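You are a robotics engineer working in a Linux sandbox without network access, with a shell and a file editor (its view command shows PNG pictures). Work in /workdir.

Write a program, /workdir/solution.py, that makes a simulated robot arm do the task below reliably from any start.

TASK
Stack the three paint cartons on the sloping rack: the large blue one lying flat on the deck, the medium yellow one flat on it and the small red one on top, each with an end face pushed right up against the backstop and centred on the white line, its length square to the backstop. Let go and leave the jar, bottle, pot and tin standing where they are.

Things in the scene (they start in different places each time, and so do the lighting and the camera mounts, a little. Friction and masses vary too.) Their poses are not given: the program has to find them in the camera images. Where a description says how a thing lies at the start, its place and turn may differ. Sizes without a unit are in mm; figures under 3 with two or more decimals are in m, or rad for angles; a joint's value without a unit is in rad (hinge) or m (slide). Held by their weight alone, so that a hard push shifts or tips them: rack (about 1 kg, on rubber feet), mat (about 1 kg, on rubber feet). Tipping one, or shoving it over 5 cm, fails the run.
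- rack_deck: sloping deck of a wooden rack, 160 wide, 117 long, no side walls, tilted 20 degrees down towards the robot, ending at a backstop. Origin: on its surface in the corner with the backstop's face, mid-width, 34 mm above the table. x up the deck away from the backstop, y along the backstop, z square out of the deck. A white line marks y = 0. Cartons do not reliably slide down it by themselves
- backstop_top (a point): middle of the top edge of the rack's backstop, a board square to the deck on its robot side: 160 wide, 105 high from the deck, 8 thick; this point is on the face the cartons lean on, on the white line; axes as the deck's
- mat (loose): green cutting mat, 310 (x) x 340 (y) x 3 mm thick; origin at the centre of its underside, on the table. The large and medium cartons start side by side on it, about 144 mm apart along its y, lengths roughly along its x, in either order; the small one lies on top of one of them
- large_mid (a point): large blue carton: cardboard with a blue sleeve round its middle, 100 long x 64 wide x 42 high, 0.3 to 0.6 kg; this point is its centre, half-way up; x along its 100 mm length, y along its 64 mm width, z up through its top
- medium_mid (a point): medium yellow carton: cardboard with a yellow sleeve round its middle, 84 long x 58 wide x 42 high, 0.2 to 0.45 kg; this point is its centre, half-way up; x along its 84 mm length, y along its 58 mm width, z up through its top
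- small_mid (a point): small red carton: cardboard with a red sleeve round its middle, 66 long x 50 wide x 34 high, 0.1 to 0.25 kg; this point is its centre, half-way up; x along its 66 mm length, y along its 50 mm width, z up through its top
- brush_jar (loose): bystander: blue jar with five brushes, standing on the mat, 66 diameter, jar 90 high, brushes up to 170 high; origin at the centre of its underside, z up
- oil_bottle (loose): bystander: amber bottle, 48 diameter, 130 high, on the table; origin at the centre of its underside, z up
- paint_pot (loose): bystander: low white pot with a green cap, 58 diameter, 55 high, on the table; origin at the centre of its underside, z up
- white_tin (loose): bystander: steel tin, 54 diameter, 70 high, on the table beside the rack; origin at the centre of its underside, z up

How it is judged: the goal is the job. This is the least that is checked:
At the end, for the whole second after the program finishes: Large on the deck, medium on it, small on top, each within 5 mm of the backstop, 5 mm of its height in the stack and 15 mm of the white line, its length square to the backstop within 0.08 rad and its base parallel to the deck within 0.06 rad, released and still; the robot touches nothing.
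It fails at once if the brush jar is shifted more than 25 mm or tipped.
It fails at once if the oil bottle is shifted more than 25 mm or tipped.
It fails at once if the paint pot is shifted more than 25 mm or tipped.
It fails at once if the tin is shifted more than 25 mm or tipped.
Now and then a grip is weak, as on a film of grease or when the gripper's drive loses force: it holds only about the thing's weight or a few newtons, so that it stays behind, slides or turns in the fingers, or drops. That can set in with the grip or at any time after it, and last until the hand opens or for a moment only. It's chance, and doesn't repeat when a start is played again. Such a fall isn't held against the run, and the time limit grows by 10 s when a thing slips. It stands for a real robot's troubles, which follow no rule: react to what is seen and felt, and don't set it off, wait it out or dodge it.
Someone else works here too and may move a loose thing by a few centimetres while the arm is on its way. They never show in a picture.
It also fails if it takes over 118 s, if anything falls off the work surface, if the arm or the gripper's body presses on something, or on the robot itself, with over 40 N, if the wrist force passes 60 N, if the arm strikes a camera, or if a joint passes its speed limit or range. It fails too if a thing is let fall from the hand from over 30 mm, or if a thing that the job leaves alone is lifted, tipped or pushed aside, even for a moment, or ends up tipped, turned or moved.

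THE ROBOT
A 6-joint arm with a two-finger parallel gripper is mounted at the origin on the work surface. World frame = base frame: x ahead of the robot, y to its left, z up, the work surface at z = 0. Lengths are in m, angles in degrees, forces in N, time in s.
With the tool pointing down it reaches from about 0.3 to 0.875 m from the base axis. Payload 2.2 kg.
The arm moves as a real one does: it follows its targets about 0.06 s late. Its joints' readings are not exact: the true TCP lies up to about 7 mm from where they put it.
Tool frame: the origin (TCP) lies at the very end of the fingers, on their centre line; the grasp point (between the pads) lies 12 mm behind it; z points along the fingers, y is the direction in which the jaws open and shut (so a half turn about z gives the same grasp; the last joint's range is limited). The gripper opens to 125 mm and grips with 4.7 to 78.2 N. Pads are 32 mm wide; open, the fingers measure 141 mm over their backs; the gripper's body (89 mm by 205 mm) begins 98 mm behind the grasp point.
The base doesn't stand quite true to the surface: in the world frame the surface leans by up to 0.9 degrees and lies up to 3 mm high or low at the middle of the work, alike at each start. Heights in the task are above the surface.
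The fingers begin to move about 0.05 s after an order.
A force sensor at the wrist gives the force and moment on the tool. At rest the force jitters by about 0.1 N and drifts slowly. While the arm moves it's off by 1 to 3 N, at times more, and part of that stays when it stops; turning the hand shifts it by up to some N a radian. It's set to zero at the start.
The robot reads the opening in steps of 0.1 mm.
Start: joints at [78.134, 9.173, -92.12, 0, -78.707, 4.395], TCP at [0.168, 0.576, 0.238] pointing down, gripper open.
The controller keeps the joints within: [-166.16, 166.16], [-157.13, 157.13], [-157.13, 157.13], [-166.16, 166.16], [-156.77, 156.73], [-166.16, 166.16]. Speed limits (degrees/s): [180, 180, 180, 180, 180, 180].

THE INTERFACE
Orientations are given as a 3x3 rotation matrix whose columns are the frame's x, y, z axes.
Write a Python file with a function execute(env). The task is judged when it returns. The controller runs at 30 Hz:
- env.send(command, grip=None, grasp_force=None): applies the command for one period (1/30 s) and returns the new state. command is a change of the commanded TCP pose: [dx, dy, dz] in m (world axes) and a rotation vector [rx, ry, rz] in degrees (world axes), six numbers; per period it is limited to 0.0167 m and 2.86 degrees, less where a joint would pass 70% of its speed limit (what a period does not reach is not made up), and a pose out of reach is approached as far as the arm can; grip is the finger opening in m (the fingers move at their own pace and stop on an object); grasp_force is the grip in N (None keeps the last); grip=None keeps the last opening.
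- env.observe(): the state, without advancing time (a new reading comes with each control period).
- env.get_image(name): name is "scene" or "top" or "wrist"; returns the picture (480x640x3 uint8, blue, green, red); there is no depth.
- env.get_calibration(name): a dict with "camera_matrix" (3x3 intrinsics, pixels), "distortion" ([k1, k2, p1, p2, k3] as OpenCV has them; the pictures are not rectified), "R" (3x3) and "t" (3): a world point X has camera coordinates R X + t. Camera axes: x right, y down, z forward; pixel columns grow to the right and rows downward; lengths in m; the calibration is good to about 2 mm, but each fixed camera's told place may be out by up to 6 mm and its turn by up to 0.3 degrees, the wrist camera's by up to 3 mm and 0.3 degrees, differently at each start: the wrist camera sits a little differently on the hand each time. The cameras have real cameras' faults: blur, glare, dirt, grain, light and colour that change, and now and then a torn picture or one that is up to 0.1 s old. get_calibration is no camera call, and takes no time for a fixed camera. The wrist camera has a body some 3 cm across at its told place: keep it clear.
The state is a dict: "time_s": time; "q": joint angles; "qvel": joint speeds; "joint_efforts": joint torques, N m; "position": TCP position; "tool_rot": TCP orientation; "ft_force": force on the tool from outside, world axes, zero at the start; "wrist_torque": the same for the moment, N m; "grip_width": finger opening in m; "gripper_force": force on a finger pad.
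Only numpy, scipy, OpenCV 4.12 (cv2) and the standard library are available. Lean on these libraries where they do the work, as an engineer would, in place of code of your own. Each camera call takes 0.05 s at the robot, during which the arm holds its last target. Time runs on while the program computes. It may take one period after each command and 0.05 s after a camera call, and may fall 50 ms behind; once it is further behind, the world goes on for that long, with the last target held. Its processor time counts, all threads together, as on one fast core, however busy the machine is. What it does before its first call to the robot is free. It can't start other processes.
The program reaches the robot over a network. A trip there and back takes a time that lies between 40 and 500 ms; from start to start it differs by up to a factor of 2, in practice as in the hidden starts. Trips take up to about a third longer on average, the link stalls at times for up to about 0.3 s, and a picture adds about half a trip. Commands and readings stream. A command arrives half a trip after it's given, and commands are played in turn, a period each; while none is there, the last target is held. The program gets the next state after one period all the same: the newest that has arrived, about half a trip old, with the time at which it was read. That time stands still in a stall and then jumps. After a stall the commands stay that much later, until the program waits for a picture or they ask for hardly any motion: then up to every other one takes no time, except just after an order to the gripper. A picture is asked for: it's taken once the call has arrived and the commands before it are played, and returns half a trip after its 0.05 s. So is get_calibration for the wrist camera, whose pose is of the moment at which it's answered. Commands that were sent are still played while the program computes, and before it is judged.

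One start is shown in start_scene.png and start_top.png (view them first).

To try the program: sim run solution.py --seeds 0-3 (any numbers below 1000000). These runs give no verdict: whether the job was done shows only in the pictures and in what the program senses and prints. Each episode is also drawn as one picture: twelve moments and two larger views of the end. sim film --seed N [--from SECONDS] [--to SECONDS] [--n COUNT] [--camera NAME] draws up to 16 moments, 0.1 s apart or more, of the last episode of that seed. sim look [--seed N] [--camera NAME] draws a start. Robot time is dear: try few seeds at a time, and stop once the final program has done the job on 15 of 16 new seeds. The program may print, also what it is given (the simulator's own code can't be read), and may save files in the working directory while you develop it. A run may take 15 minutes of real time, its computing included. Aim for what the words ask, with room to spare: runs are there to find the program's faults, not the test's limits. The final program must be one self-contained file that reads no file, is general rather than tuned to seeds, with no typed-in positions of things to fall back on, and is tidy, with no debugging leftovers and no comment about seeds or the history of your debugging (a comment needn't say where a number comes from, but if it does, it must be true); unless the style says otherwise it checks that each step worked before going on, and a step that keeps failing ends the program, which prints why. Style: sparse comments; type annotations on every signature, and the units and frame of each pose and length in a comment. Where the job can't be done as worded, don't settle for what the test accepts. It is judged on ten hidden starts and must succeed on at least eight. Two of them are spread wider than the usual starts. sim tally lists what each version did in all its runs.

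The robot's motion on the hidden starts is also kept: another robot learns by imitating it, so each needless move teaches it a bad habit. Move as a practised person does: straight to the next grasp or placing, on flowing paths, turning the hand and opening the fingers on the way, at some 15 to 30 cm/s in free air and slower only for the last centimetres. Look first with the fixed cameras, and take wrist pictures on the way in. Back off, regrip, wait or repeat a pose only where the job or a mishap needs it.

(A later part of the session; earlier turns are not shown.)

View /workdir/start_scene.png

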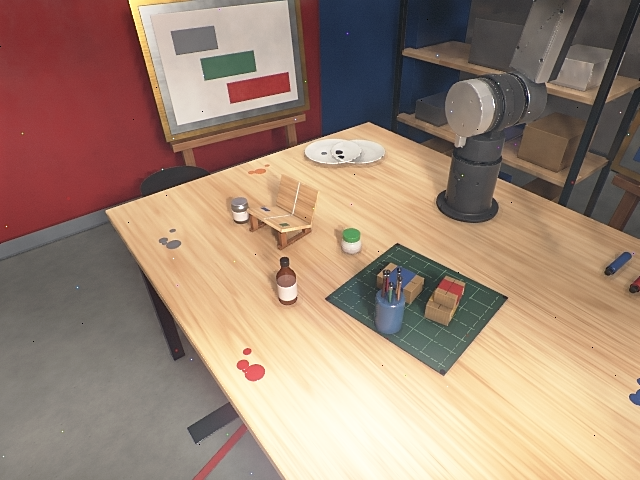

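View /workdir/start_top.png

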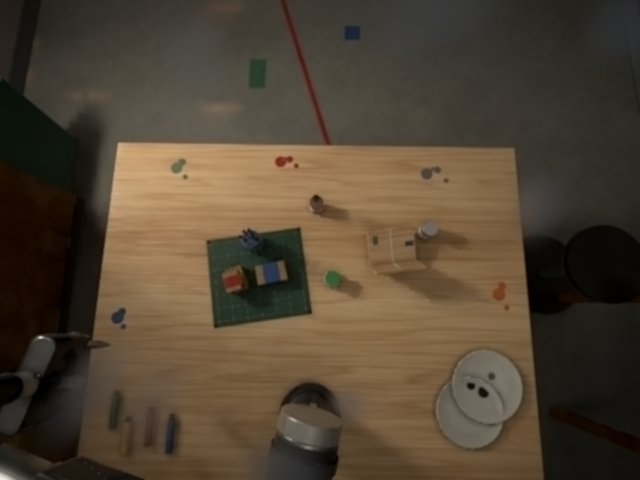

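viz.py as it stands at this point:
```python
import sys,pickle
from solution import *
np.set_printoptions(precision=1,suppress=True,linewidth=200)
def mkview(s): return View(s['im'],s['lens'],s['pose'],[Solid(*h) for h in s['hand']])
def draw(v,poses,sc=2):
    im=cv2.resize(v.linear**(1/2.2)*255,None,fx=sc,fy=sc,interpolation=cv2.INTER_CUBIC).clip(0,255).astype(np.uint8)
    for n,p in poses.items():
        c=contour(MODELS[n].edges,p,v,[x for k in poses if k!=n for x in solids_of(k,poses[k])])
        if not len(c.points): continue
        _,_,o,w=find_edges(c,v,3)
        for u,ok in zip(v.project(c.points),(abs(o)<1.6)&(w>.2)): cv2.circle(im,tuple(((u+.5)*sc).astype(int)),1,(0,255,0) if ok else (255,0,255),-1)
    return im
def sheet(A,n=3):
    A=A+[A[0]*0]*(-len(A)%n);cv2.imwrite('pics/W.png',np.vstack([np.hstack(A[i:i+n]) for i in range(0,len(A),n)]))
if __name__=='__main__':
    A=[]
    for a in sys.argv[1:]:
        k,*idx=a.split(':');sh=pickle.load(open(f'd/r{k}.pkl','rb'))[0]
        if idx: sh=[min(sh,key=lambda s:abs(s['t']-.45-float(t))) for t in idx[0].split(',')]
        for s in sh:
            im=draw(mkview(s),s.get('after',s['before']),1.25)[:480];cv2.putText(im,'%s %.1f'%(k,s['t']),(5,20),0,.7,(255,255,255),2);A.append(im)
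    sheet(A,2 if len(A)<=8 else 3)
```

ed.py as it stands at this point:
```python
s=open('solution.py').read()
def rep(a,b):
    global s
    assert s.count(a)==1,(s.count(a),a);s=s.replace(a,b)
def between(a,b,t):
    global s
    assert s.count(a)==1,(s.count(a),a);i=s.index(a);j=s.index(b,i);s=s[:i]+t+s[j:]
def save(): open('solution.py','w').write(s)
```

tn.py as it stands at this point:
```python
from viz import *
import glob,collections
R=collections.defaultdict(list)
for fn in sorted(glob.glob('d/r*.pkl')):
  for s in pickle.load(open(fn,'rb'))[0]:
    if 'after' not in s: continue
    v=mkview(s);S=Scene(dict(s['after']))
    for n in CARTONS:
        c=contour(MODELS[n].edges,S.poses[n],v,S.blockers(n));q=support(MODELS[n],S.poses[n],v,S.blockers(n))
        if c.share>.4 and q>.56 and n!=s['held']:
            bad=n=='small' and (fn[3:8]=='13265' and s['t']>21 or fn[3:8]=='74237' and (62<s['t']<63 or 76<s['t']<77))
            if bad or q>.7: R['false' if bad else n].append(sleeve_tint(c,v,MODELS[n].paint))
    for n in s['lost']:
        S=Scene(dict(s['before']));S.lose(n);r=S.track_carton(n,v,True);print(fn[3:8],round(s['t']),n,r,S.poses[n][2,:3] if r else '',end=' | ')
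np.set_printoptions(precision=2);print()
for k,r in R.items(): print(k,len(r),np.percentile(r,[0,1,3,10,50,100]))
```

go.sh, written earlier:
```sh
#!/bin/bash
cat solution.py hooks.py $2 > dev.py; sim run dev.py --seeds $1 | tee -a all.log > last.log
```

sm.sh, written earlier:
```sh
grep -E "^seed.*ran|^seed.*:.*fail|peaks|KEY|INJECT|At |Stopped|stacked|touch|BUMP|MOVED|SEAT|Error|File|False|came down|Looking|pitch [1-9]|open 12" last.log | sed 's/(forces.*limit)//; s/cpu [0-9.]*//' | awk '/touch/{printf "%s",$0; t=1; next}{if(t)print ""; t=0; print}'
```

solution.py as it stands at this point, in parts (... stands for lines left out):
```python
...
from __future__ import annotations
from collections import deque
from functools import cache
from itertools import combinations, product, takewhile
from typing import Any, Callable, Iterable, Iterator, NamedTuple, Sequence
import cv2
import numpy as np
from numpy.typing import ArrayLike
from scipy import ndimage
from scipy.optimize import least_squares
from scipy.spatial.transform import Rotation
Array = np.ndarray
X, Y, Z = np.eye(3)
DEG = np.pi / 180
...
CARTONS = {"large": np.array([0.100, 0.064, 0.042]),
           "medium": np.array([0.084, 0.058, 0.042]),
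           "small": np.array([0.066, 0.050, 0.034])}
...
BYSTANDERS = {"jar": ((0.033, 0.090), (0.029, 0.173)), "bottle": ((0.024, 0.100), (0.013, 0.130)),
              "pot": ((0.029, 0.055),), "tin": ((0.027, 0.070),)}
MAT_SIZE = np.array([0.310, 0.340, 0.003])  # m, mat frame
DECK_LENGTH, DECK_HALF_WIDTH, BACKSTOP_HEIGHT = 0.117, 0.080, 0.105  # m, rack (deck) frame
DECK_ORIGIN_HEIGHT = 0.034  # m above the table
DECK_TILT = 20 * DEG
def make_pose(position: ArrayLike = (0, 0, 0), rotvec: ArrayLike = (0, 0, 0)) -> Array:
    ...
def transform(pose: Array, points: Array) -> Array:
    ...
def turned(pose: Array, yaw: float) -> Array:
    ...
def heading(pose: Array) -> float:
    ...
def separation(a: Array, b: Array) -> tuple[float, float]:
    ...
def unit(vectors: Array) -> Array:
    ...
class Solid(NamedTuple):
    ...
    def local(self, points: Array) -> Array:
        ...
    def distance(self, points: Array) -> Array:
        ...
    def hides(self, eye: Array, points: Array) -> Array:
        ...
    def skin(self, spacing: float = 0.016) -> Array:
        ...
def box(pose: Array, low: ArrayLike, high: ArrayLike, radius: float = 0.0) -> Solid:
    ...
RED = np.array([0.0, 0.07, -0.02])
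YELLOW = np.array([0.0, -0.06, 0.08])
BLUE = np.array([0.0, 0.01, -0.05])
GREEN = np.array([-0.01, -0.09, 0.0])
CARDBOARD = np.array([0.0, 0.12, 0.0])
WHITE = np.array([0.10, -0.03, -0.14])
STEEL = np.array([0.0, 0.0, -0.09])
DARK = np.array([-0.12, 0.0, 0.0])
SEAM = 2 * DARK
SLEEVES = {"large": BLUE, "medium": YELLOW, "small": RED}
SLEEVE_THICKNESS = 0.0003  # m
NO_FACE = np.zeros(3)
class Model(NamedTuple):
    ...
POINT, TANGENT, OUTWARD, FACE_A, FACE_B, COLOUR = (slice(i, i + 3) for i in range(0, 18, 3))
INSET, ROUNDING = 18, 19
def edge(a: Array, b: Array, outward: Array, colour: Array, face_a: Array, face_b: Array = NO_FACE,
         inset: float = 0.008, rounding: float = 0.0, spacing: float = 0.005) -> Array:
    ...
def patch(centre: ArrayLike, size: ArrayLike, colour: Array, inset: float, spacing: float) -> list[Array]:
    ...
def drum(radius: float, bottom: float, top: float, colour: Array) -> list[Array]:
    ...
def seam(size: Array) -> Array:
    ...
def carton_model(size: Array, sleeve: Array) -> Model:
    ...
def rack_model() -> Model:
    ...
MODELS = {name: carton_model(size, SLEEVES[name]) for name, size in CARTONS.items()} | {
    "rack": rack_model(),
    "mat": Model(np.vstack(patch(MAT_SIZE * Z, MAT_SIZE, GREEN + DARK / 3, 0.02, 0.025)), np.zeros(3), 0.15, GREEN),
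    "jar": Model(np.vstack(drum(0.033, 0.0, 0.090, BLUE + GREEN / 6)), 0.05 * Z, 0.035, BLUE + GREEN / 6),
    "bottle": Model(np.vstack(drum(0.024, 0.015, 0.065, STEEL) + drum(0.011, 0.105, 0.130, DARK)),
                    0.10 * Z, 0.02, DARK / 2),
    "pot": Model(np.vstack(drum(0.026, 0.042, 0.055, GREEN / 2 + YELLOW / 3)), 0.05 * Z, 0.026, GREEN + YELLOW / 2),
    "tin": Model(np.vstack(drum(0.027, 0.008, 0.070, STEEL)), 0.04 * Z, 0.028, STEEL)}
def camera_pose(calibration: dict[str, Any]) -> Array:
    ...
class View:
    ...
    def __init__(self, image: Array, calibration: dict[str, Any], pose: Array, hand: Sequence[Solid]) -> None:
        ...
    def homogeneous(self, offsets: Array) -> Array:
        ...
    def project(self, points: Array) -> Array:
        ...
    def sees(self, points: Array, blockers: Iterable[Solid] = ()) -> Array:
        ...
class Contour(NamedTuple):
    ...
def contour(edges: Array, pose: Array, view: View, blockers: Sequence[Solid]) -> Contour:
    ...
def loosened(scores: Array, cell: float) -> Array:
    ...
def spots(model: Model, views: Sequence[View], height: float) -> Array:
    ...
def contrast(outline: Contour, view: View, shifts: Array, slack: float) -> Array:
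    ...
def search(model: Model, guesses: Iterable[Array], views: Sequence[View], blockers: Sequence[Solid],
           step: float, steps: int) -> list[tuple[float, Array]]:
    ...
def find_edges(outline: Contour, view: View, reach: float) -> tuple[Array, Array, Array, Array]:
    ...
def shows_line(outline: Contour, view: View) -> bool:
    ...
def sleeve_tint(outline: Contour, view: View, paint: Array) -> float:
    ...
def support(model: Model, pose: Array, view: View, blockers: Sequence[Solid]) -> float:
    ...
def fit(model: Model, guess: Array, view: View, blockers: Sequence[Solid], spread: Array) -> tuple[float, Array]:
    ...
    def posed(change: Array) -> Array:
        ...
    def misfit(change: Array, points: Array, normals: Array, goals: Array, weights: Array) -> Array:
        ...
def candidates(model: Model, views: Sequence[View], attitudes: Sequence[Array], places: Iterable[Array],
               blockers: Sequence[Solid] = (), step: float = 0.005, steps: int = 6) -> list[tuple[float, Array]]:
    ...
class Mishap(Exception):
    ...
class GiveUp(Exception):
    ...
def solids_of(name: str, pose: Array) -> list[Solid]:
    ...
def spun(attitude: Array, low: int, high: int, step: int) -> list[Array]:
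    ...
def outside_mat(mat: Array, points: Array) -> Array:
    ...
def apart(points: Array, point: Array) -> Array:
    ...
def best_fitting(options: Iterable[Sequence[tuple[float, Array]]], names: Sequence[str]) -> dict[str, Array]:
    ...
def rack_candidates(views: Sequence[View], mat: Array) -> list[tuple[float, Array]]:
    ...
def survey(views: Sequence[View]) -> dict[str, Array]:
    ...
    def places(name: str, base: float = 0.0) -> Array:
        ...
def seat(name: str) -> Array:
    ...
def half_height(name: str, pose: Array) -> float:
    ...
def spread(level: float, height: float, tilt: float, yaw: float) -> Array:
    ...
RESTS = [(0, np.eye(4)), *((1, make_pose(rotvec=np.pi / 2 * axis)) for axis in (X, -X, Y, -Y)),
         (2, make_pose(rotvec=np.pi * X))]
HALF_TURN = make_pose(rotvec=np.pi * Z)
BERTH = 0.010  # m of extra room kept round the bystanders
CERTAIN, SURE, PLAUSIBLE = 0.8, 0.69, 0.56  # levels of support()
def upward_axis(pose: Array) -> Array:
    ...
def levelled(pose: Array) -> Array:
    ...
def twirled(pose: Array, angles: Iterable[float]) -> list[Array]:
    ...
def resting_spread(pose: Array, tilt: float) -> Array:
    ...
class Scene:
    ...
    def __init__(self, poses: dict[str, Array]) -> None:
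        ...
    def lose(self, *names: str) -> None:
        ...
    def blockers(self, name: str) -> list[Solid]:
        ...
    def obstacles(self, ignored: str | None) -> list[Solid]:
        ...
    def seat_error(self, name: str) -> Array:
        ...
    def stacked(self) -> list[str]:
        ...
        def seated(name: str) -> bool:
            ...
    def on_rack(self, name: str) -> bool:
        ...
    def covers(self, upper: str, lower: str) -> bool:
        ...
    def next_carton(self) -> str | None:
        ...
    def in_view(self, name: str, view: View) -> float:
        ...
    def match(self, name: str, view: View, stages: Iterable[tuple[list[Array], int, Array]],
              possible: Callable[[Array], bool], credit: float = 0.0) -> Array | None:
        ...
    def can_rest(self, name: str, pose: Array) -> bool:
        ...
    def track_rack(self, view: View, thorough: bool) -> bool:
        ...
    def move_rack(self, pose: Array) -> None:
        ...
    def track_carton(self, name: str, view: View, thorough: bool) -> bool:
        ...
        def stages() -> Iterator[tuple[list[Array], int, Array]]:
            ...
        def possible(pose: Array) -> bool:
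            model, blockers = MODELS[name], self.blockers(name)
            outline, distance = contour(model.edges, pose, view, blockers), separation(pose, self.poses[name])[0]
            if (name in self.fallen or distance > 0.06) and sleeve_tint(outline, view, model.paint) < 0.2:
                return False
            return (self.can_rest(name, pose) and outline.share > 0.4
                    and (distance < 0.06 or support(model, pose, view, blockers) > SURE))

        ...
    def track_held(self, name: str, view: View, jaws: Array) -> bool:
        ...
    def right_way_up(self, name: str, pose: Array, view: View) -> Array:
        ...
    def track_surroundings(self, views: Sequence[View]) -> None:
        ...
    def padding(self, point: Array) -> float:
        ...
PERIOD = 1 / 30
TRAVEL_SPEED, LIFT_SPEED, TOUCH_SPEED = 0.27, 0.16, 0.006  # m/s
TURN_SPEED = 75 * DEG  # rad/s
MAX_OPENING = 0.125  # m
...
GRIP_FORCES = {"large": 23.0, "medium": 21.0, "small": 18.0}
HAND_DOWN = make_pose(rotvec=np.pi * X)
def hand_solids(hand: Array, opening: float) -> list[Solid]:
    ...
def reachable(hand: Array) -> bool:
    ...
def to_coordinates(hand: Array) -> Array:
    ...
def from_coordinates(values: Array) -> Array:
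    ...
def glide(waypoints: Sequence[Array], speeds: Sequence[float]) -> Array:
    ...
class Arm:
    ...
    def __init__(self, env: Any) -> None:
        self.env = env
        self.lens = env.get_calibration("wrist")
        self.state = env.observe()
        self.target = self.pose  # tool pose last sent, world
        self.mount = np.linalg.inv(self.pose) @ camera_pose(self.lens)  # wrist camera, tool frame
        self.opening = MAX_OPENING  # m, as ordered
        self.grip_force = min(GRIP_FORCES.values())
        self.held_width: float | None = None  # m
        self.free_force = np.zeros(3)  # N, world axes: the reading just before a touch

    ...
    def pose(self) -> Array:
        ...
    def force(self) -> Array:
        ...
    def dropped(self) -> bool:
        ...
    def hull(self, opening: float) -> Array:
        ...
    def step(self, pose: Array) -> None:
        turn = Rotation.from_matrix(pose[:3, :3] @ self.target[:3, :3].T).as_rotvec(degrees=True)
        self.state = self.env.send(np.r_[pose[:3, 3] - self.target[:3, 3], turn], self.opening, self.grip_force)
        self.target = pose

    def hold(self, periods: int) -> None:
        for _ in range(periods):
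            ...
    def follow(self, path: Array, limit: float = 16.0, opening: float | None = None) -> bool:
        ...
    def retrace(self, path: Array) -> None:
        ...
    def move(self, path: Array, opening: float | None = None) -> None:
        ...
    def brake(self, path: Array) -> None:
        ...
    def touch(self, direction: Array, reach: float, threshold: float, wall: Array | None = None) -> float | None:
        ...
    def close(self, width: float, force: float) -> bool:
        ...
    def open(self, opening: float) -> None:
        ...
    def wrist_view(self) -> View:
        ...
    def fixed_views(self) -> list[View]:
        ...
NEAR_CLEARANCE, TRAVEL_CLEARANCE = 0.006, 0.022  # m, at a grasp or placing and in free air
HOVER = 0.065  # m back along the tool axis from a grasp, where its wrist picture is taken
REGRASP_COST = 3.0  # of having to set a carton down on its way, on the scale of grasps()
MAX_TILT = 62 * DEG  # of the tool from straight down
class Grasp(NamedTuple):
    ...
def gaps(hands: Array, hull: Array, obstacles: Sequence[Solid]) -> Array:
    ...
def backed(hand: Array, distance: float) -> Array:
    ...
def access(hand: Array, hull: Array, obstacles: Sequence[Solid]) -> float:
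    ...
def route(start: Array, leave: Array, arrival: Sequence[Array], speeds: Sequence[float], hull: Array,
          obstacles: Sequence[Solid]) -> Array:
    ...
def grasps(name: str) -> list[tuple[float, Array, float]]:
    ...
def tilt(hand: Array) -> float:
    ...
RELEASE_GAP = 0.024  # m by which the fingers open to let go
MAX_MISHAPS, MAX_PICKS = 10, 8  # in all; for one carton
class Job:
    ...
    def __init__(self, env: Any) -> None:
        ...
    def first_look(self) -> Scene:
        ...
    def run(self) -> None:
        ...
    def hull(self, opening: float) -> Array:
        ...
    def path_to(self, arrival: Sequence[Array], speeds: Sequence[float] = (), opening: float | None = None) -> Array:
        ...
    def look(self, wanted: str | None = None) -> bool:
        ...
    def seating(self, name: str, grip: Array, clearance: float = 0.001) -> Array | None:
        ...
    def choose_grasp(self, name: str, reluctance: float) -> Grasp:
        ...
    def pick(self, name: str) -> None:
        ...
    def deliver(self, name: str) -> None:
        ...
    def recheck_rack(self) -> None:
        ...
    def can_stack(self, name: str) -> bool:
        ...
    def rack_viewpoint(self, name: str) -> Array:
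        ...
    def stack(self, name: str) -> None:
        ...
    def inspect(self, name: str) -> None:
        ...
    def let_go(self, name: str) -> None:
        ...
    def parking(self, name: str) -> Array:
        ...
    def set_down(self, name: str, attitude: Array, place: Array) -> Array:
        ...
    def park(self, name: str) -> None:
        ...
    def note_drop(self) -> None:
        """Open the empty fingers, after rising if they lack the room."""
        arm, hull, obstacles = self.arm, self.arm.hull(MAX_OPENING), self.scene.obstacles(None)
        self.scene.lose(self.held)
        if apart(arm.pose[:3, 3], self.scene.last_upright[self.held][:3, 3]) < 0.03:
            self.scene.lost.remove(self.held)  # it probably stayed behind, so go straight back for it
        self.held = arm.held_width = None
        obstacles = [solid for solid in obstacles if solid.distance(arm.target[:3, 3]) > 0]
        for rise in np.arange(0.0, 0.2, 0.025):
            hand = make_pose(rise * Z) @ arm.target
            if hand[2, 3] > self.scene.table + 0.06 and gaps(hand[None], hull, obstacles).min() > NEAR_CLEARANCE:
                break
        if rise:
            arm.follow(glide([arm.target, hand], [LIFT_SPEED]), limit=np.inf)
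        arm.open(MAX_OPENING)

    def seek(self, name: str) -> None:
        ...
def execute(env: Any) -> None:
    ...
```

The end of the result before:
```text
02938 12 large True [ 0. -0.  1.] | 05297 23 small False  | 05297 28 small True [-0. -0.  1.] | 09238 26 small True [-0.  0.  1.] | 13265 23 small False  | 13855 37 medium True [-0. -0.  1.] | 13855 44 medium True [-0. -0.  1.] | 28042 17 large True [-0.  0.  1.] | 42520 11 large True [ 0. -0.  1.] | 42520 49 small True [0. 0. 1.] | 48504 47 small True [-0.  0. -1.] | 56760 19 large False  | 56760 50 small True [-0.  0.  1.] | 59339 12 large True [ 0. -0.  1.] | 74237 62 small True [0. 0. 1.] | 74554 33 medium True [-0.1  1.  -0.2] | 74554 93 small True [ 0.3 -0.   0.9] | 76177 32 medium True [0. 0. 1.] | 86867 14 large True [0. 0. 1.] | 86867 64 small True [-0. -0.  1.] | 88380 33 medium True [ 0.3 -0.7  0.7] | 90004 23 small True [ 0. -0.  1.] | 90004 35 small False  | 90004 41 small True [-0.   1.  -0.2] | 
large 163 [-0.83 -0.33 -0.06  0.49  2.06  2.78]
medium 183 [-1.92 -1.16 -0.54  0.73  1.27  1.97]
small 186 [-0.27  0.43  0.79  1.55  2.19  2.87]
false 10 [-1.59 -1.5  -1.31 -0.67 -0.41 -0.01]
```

```bash
cd /workdir; ./go.sh 132 inj2.py; sh sm.sh; grep -q Error last.log || { ./go.sh 131 inj2.py; sh sm.sh; }; awk 'length>120' solution.py
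```

```text
seed 132: ran (64.28 s, 7.02 s of it while the program computed)
  peaks : {'wrist_N': 22.99, 'joint_speed': 0.46}
    KEY 05297
     14.2 touch 4.2     15.6 touch 6.9
     20.3 INJECT 1
    At 21.4 s the carton slipped out of the fingers.
           MOVED bottle [ 4. 44.  0.][0. 0. 0.]
           MOVED bottle [  0. -23.   0.][0. 0. 0.]
    At 29.1 s the small carton is not where it was.
     38.9 touch 2.6
            SEAT large [-0.1 -0.7  1.7  0.7  0. ]
     48.3 touch 6.0     50.0 touch 7.2
            SEAT medium [-0.6  1.6 -2.5  0.1  0. ]
     59.6 touch 3.3     61.0 touch 6.5
            SEAT small [-0.3  1.1  1.2 -0.1  0. ]
    The three cartons are stacked.
seed 131: ran (75.09 s, 3.73 s of it while the program computed)
  peaks : {'wrist_N': 23.98, 'joint_speed': 0.54}
    KEY 13265
     12.2 touch 6.5     13.5 touch 5.4
     18.6 INJECT 1
    At 19.6 s the carton slipped out of the fingers.
     25.6 close True [14.1 -0.  -7.7] pitch 15 open 98 [  34.6   13.4 -116.4  -13.7  -38.5   44.3]
            SEAT large [-0.4 -0.6  0.9 -0.2  0.1]
     32.7 touch 6.7     33.5 touch 2.0
     41.4 close True [-0.  -0.7  0.7] pitch 45 open 106 [ 46.3  40.4 -90.9 -27.  -86.3 151.6]
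     48.9 touch 3.6
     54.6 close True [-0.   0.7  0.7] pitch 45 open 106 [  -7.8   17.9 -117.1   53.4  -62.    52.3]
     59.8 touch 2.2
            SEAT medium [-1.1 -3.5 -2.2  0.5  0. ]
     70.6 touch 6.4     71.8 touch 4.9
            SEAT small [-0.8 -1.9  2.3  0.1  0. ]
    The three cartons are stacked.
```

```bash
cd /workdir; tac all.log | sed '/20.3 INJECT/q' | tac | sed '/38.9 touch/q'; python3 viz.py 05297:23,27,30,34
```

View /workdir/pics/W.png

```text
     20.3 INJECT 1
    At 21.4 s the carton slipped out of the fingers.
     22.1 look small
           small q 0.47 0.91 0.50 0.45 max 1.00 n54 [ 12.5 -36.  -22.9][56.5  2.5 -2.6]
           medium q 0.84 max 0.84 n1 [-2.3 -4.7  0.8][0.  0.  0.4]
           cpu 2.86
     26.8 look small
           small q 0.56 0.47 0.43 0.55 max 0.56 n11 None
           medium q 0.47 0.45 0.27 0.41 max 0.47 n5 None
           MOVED bottle [ 4. 44.  0.][0. 0. 0.]
           small q 0.50 0.54 0.30 0.46 max 0.96 n11 None
           medium q 0.56 0.57 0.33 0.56 max 0.57 n5 [0.2 0.8 1.3][ 0.  -0.   1.3]
           MOVED bottle [  0. -23.   0.][0. 0. 0.]
           small q 0.49 0.31 0.39 0.31 max 0.92 n11 None
           medium q 0.59 0.57 0.36 0.37 max 0.59 n5 [ 0.1 -0.5  0.8][ 0.  -0.   0.4]
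           cpu 0.64
    At 29.1 s the small carton is not where it was.
     29.7 look small
           small q 0.53 0.34 0.36 0.40 max 0.96 n39 [-7.9 30.9 23.3][-56.1  -2.8   3. ]
           medium q 0.90 max 0.90 n1 [ 0.6 -1.3 -0.6][-0.   0.  -0.3]
           cpu 1.10
     33.0 look small
           small q 0.82 max 0.82 n1 [-2.1  1.6 -1.3][ 0.   0.  -0.8]
           cpu 0.05
     35.3 close True [ 0. -0. -4.] pitch 0 open 90 [ -18.8   17.1 -103.3    0.6  -59.7  -47.4]
     36.7 look None
           small q 0.98 max 0.98 n1 [ 0.7 -0.3  2.4][ 0.   0.4 -0. ]
           cpu 0.05
     38.9 touch 2.6
```

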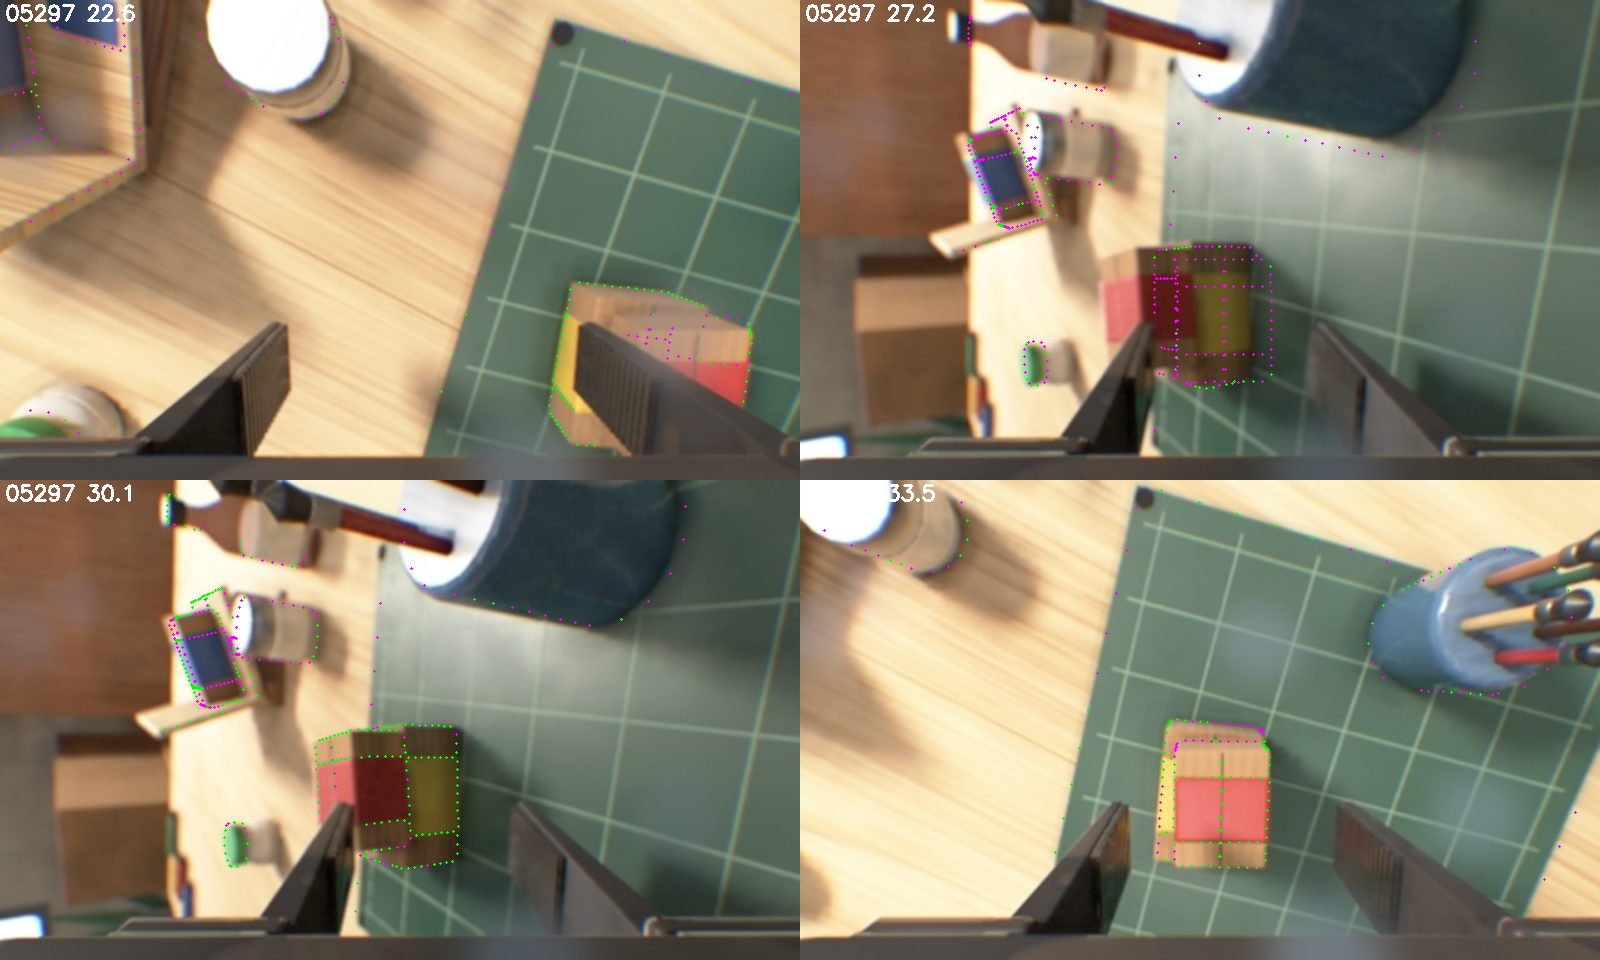

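```bash
cd /workdir; python3 - <<'E'
from ed import *
rep("""self.opening, self.grip_force)
        self.target = pose
""","""self.opening, self.grip_force)
        self.target = pose
        if not self.dropped:
            self.last_felt = np.array(self.state["position"])
""")
rep("        self.free_force = np.zeros(3)","        self.last_felt = self.target[:3, 3]  # m, world: the TCP before the fingers ran empty\n        self.free_force = np.zeros(3)")
rep("apart(arm.pose[:3, 3], self.scene.last_upright[self.held][:3, 3]) < 0.03","apart(arm.last_felt, self.scene.last_upright[self.held][:3, 3]) < 0.035")
rep("outline.share > 0.4\n","outline.share > (0.6 if surprising else 0.4)\n")
rep("""            return (self.can_rest(name, pose) and""","""            surprising = name in self.fallen and distance > 0.025
            return (self.can_rest(name, pose) and""")
save()
E
python3 tn.py | head -1; ./go.sh 132 inj2.py; sh sm.sh; grep -q Error last.log || { md5sum solution.py; sim run solution.py --seeds 600-607 | sed 's/(forces.*limit)//' | tee f2.log; }
```

```text
02938 12 large True [ 0. -0.  1.] | 05297 23 small False  | 05297 30 small True [0. 0. 1.] | 09238 26 small True [-0.  0.  1.] | 13265 22 small True [-0.  1.  0.] | 13855 37 medium True [-0.  1. -0.] | 13855 44 medium True [-0. -0.  1.] | 28042 17 large True [-0.  0.  1.] | 42520 11 large True [ 0. -0.  1.] | 42520 49 small True [0. 0. 1.] | 48504 47 small False  | 56760 19 large False  | 56760 50 small True [-0.  0.  1.] | 59339 12 large True [ 0. -0.  1.] | 74237 62 small True [0. 0. 1.] | 74554 33 medium True [-0.1 -0.1 -1. ] | 74554 93 small True [ 0.3 -0.   0.9] | 76177 32 medium True [0. 0. 1.] | 86867 14 large True [0. 0. 1.] | 86867 64 small True [-0. -0.  1.] | 88380 33 medium True [ 0.3 -0.7  0.7] | 90004 23 small False  | 90004 35 small False  | 90004 41 small True [-0.   1.  -0.2] | 
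seed 132: ran (59.14 s, 2.67 s of it while the program computed)
  peaks : {'wrist_N': 23.57, 'joint_speed': 0.46}
    KEY 05297
     14.5 touch 4.1     15.9 touch 7.0
     20.7 INJECT 1
    At 21.7 s the carton slipped out of the fingers.
     28.9 touch 1.5
    At 33.8 s the carton slipped out of the fingers.
            SEAT large [-0.1 -0.9  0.4  0.5  0.1]
     42.9 touch 4.4     44.6 touch 7.6
            SEAT medium [-0.4  0.5 -3.2 -0.   0. ]
     53.8 touch 2.7     55.6 touch 5.4
            SEAT small [-0.7 -0.9  0.5 -0.4  0. ]
    The three cartons are stacked.
e9fc400caa55ecc31a25cc93de2b90e5  solution.py
seed 600: ran (52.16 s, 2.04 s of it while the program computed)
  peaks : {'wrist_N': 21.74, 'joint_speed': 0.49}
  printed:
    The small carton is seen -1.3 mm from the backstop, -2.6 mm off the line and -0.002 rad off square.
    The three cartons are stacked.
seed 601: ran (50.89 s, 2.13 s of it while the program computed)
  peaks : {'wrist_N': 17.12, 'joint_speed': 0.37}
  printed:
    The small carton is seen -0.5 mm from the backstop, -1.8 mm off the line and -0.005 rad off square.
    The three cartons are stacked.
seed 602: ran (45.84 s, 2.03 s of it while the program computed)
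  peaks : {'wrist_N': 21.55, 'joint_speed': 0.6}
  printed:
    The small carton is seen -0.7 mm from the backstop, -1.5 mm off the line and -0.003 rad off square.
    The three cartons are stacked.
seed 603: ran (58.67 s, 2.66 s of it while the program computed)
  peaks : {'wrist_N': 17.45, 'joint_speed': 0.27}
  printed:
    At 8.2 s the carton slipped out of the fingers.
    At 12.9 s the carton slipped out of the fingers.
    The small carton is seen -1.3 mm from the backstop, -0.3 mm off the line and 0.007 rad off square.
    The three cartons are stacked.
seed 604: ran (93.28 s, 12.8 s of it while the program computed)
  peaks : {'wrist_N': 30.52, 'joint_speed': 0.7}
  printed:
    At 7.9 s the carton slipped out of the fingers.
    At 12.7 s the small carton is not where it was.
    At 23.7 s the large carton is not where it was.
    At 28.2 s there is no room to grasp the large carton.
    The small carton is seen -0.8 mm from the backstop, -0.9 mm off the line and -0.002 rad off square.
    The three cartons are stacked.
seed 605: ran (56.47 s, 2.26 s of it while the program computed)
  peaks : {'wrist_N': 20.35, 'joint_speed': 0.41}
  printed:
    At 22.8 s the carton slipped out of the fingers.
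    The small carton is seen -1.6 mm from the backstop, -1.0 mm off the line and -0.005 rad off square.
    The three cartons are stacked.
seed 606: ran (48.06 s, 2.2 s of it while the program computed)
  peaks : {'wrist_N': 20.73, 'joint_speed': 0.58}
  printed:
    The small carton is seen -0.1 mm from the backstop, 1.8 mm off the line and 0.004 rad off square.
    The three cartons are stacked.
seed 607: ran (17.97 s, 4.55 s of it while the program computed)
  peaks : {'wrist_N': 12.78, 'joint_speed': 0.27}
  printed:
    At 13.6 s there is no clear way for the hand.
    At 13.6 s there is no clear way for the hand.
    At 13.6 s there is no clear way for the hand.
    At 13.6 s there is no clear way for the hand.
    At 13.6 s there is no clear way for the hand.
    At 13.6 s there is no clear way for the hand.
    At 13.6 s there is no clear way for the hand.
    At 13.6 s there is no clear way for the hand.
    At 13.6 s there is no clear way for the hand.
    At 13.6 s there is no clear way for the hand.
    Stopped: too many steps failed, the last because there is no clear way for the hand.
seed 600 drawn, picture: /workdir/pics/film_124_600.png
seed 601 drawn, picture: /workdir/pics/film_124_601.png
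seed 602 drawn, picture: /workdir/pics/film_124_602.png
seed 603 drawn, picture: /workdir/pics/film_124_603.png
seed 604 drawn, picture: /workdir/pics/film_124_604.png
seed 605 drawn, picture: /workdir/pics/film_124_605.png
seed 606 drawn, picture: /workdir/pics/film_124_606.png
seed 607 drawn, picture: /workdir/pics/film_124_607.png
8 run
```

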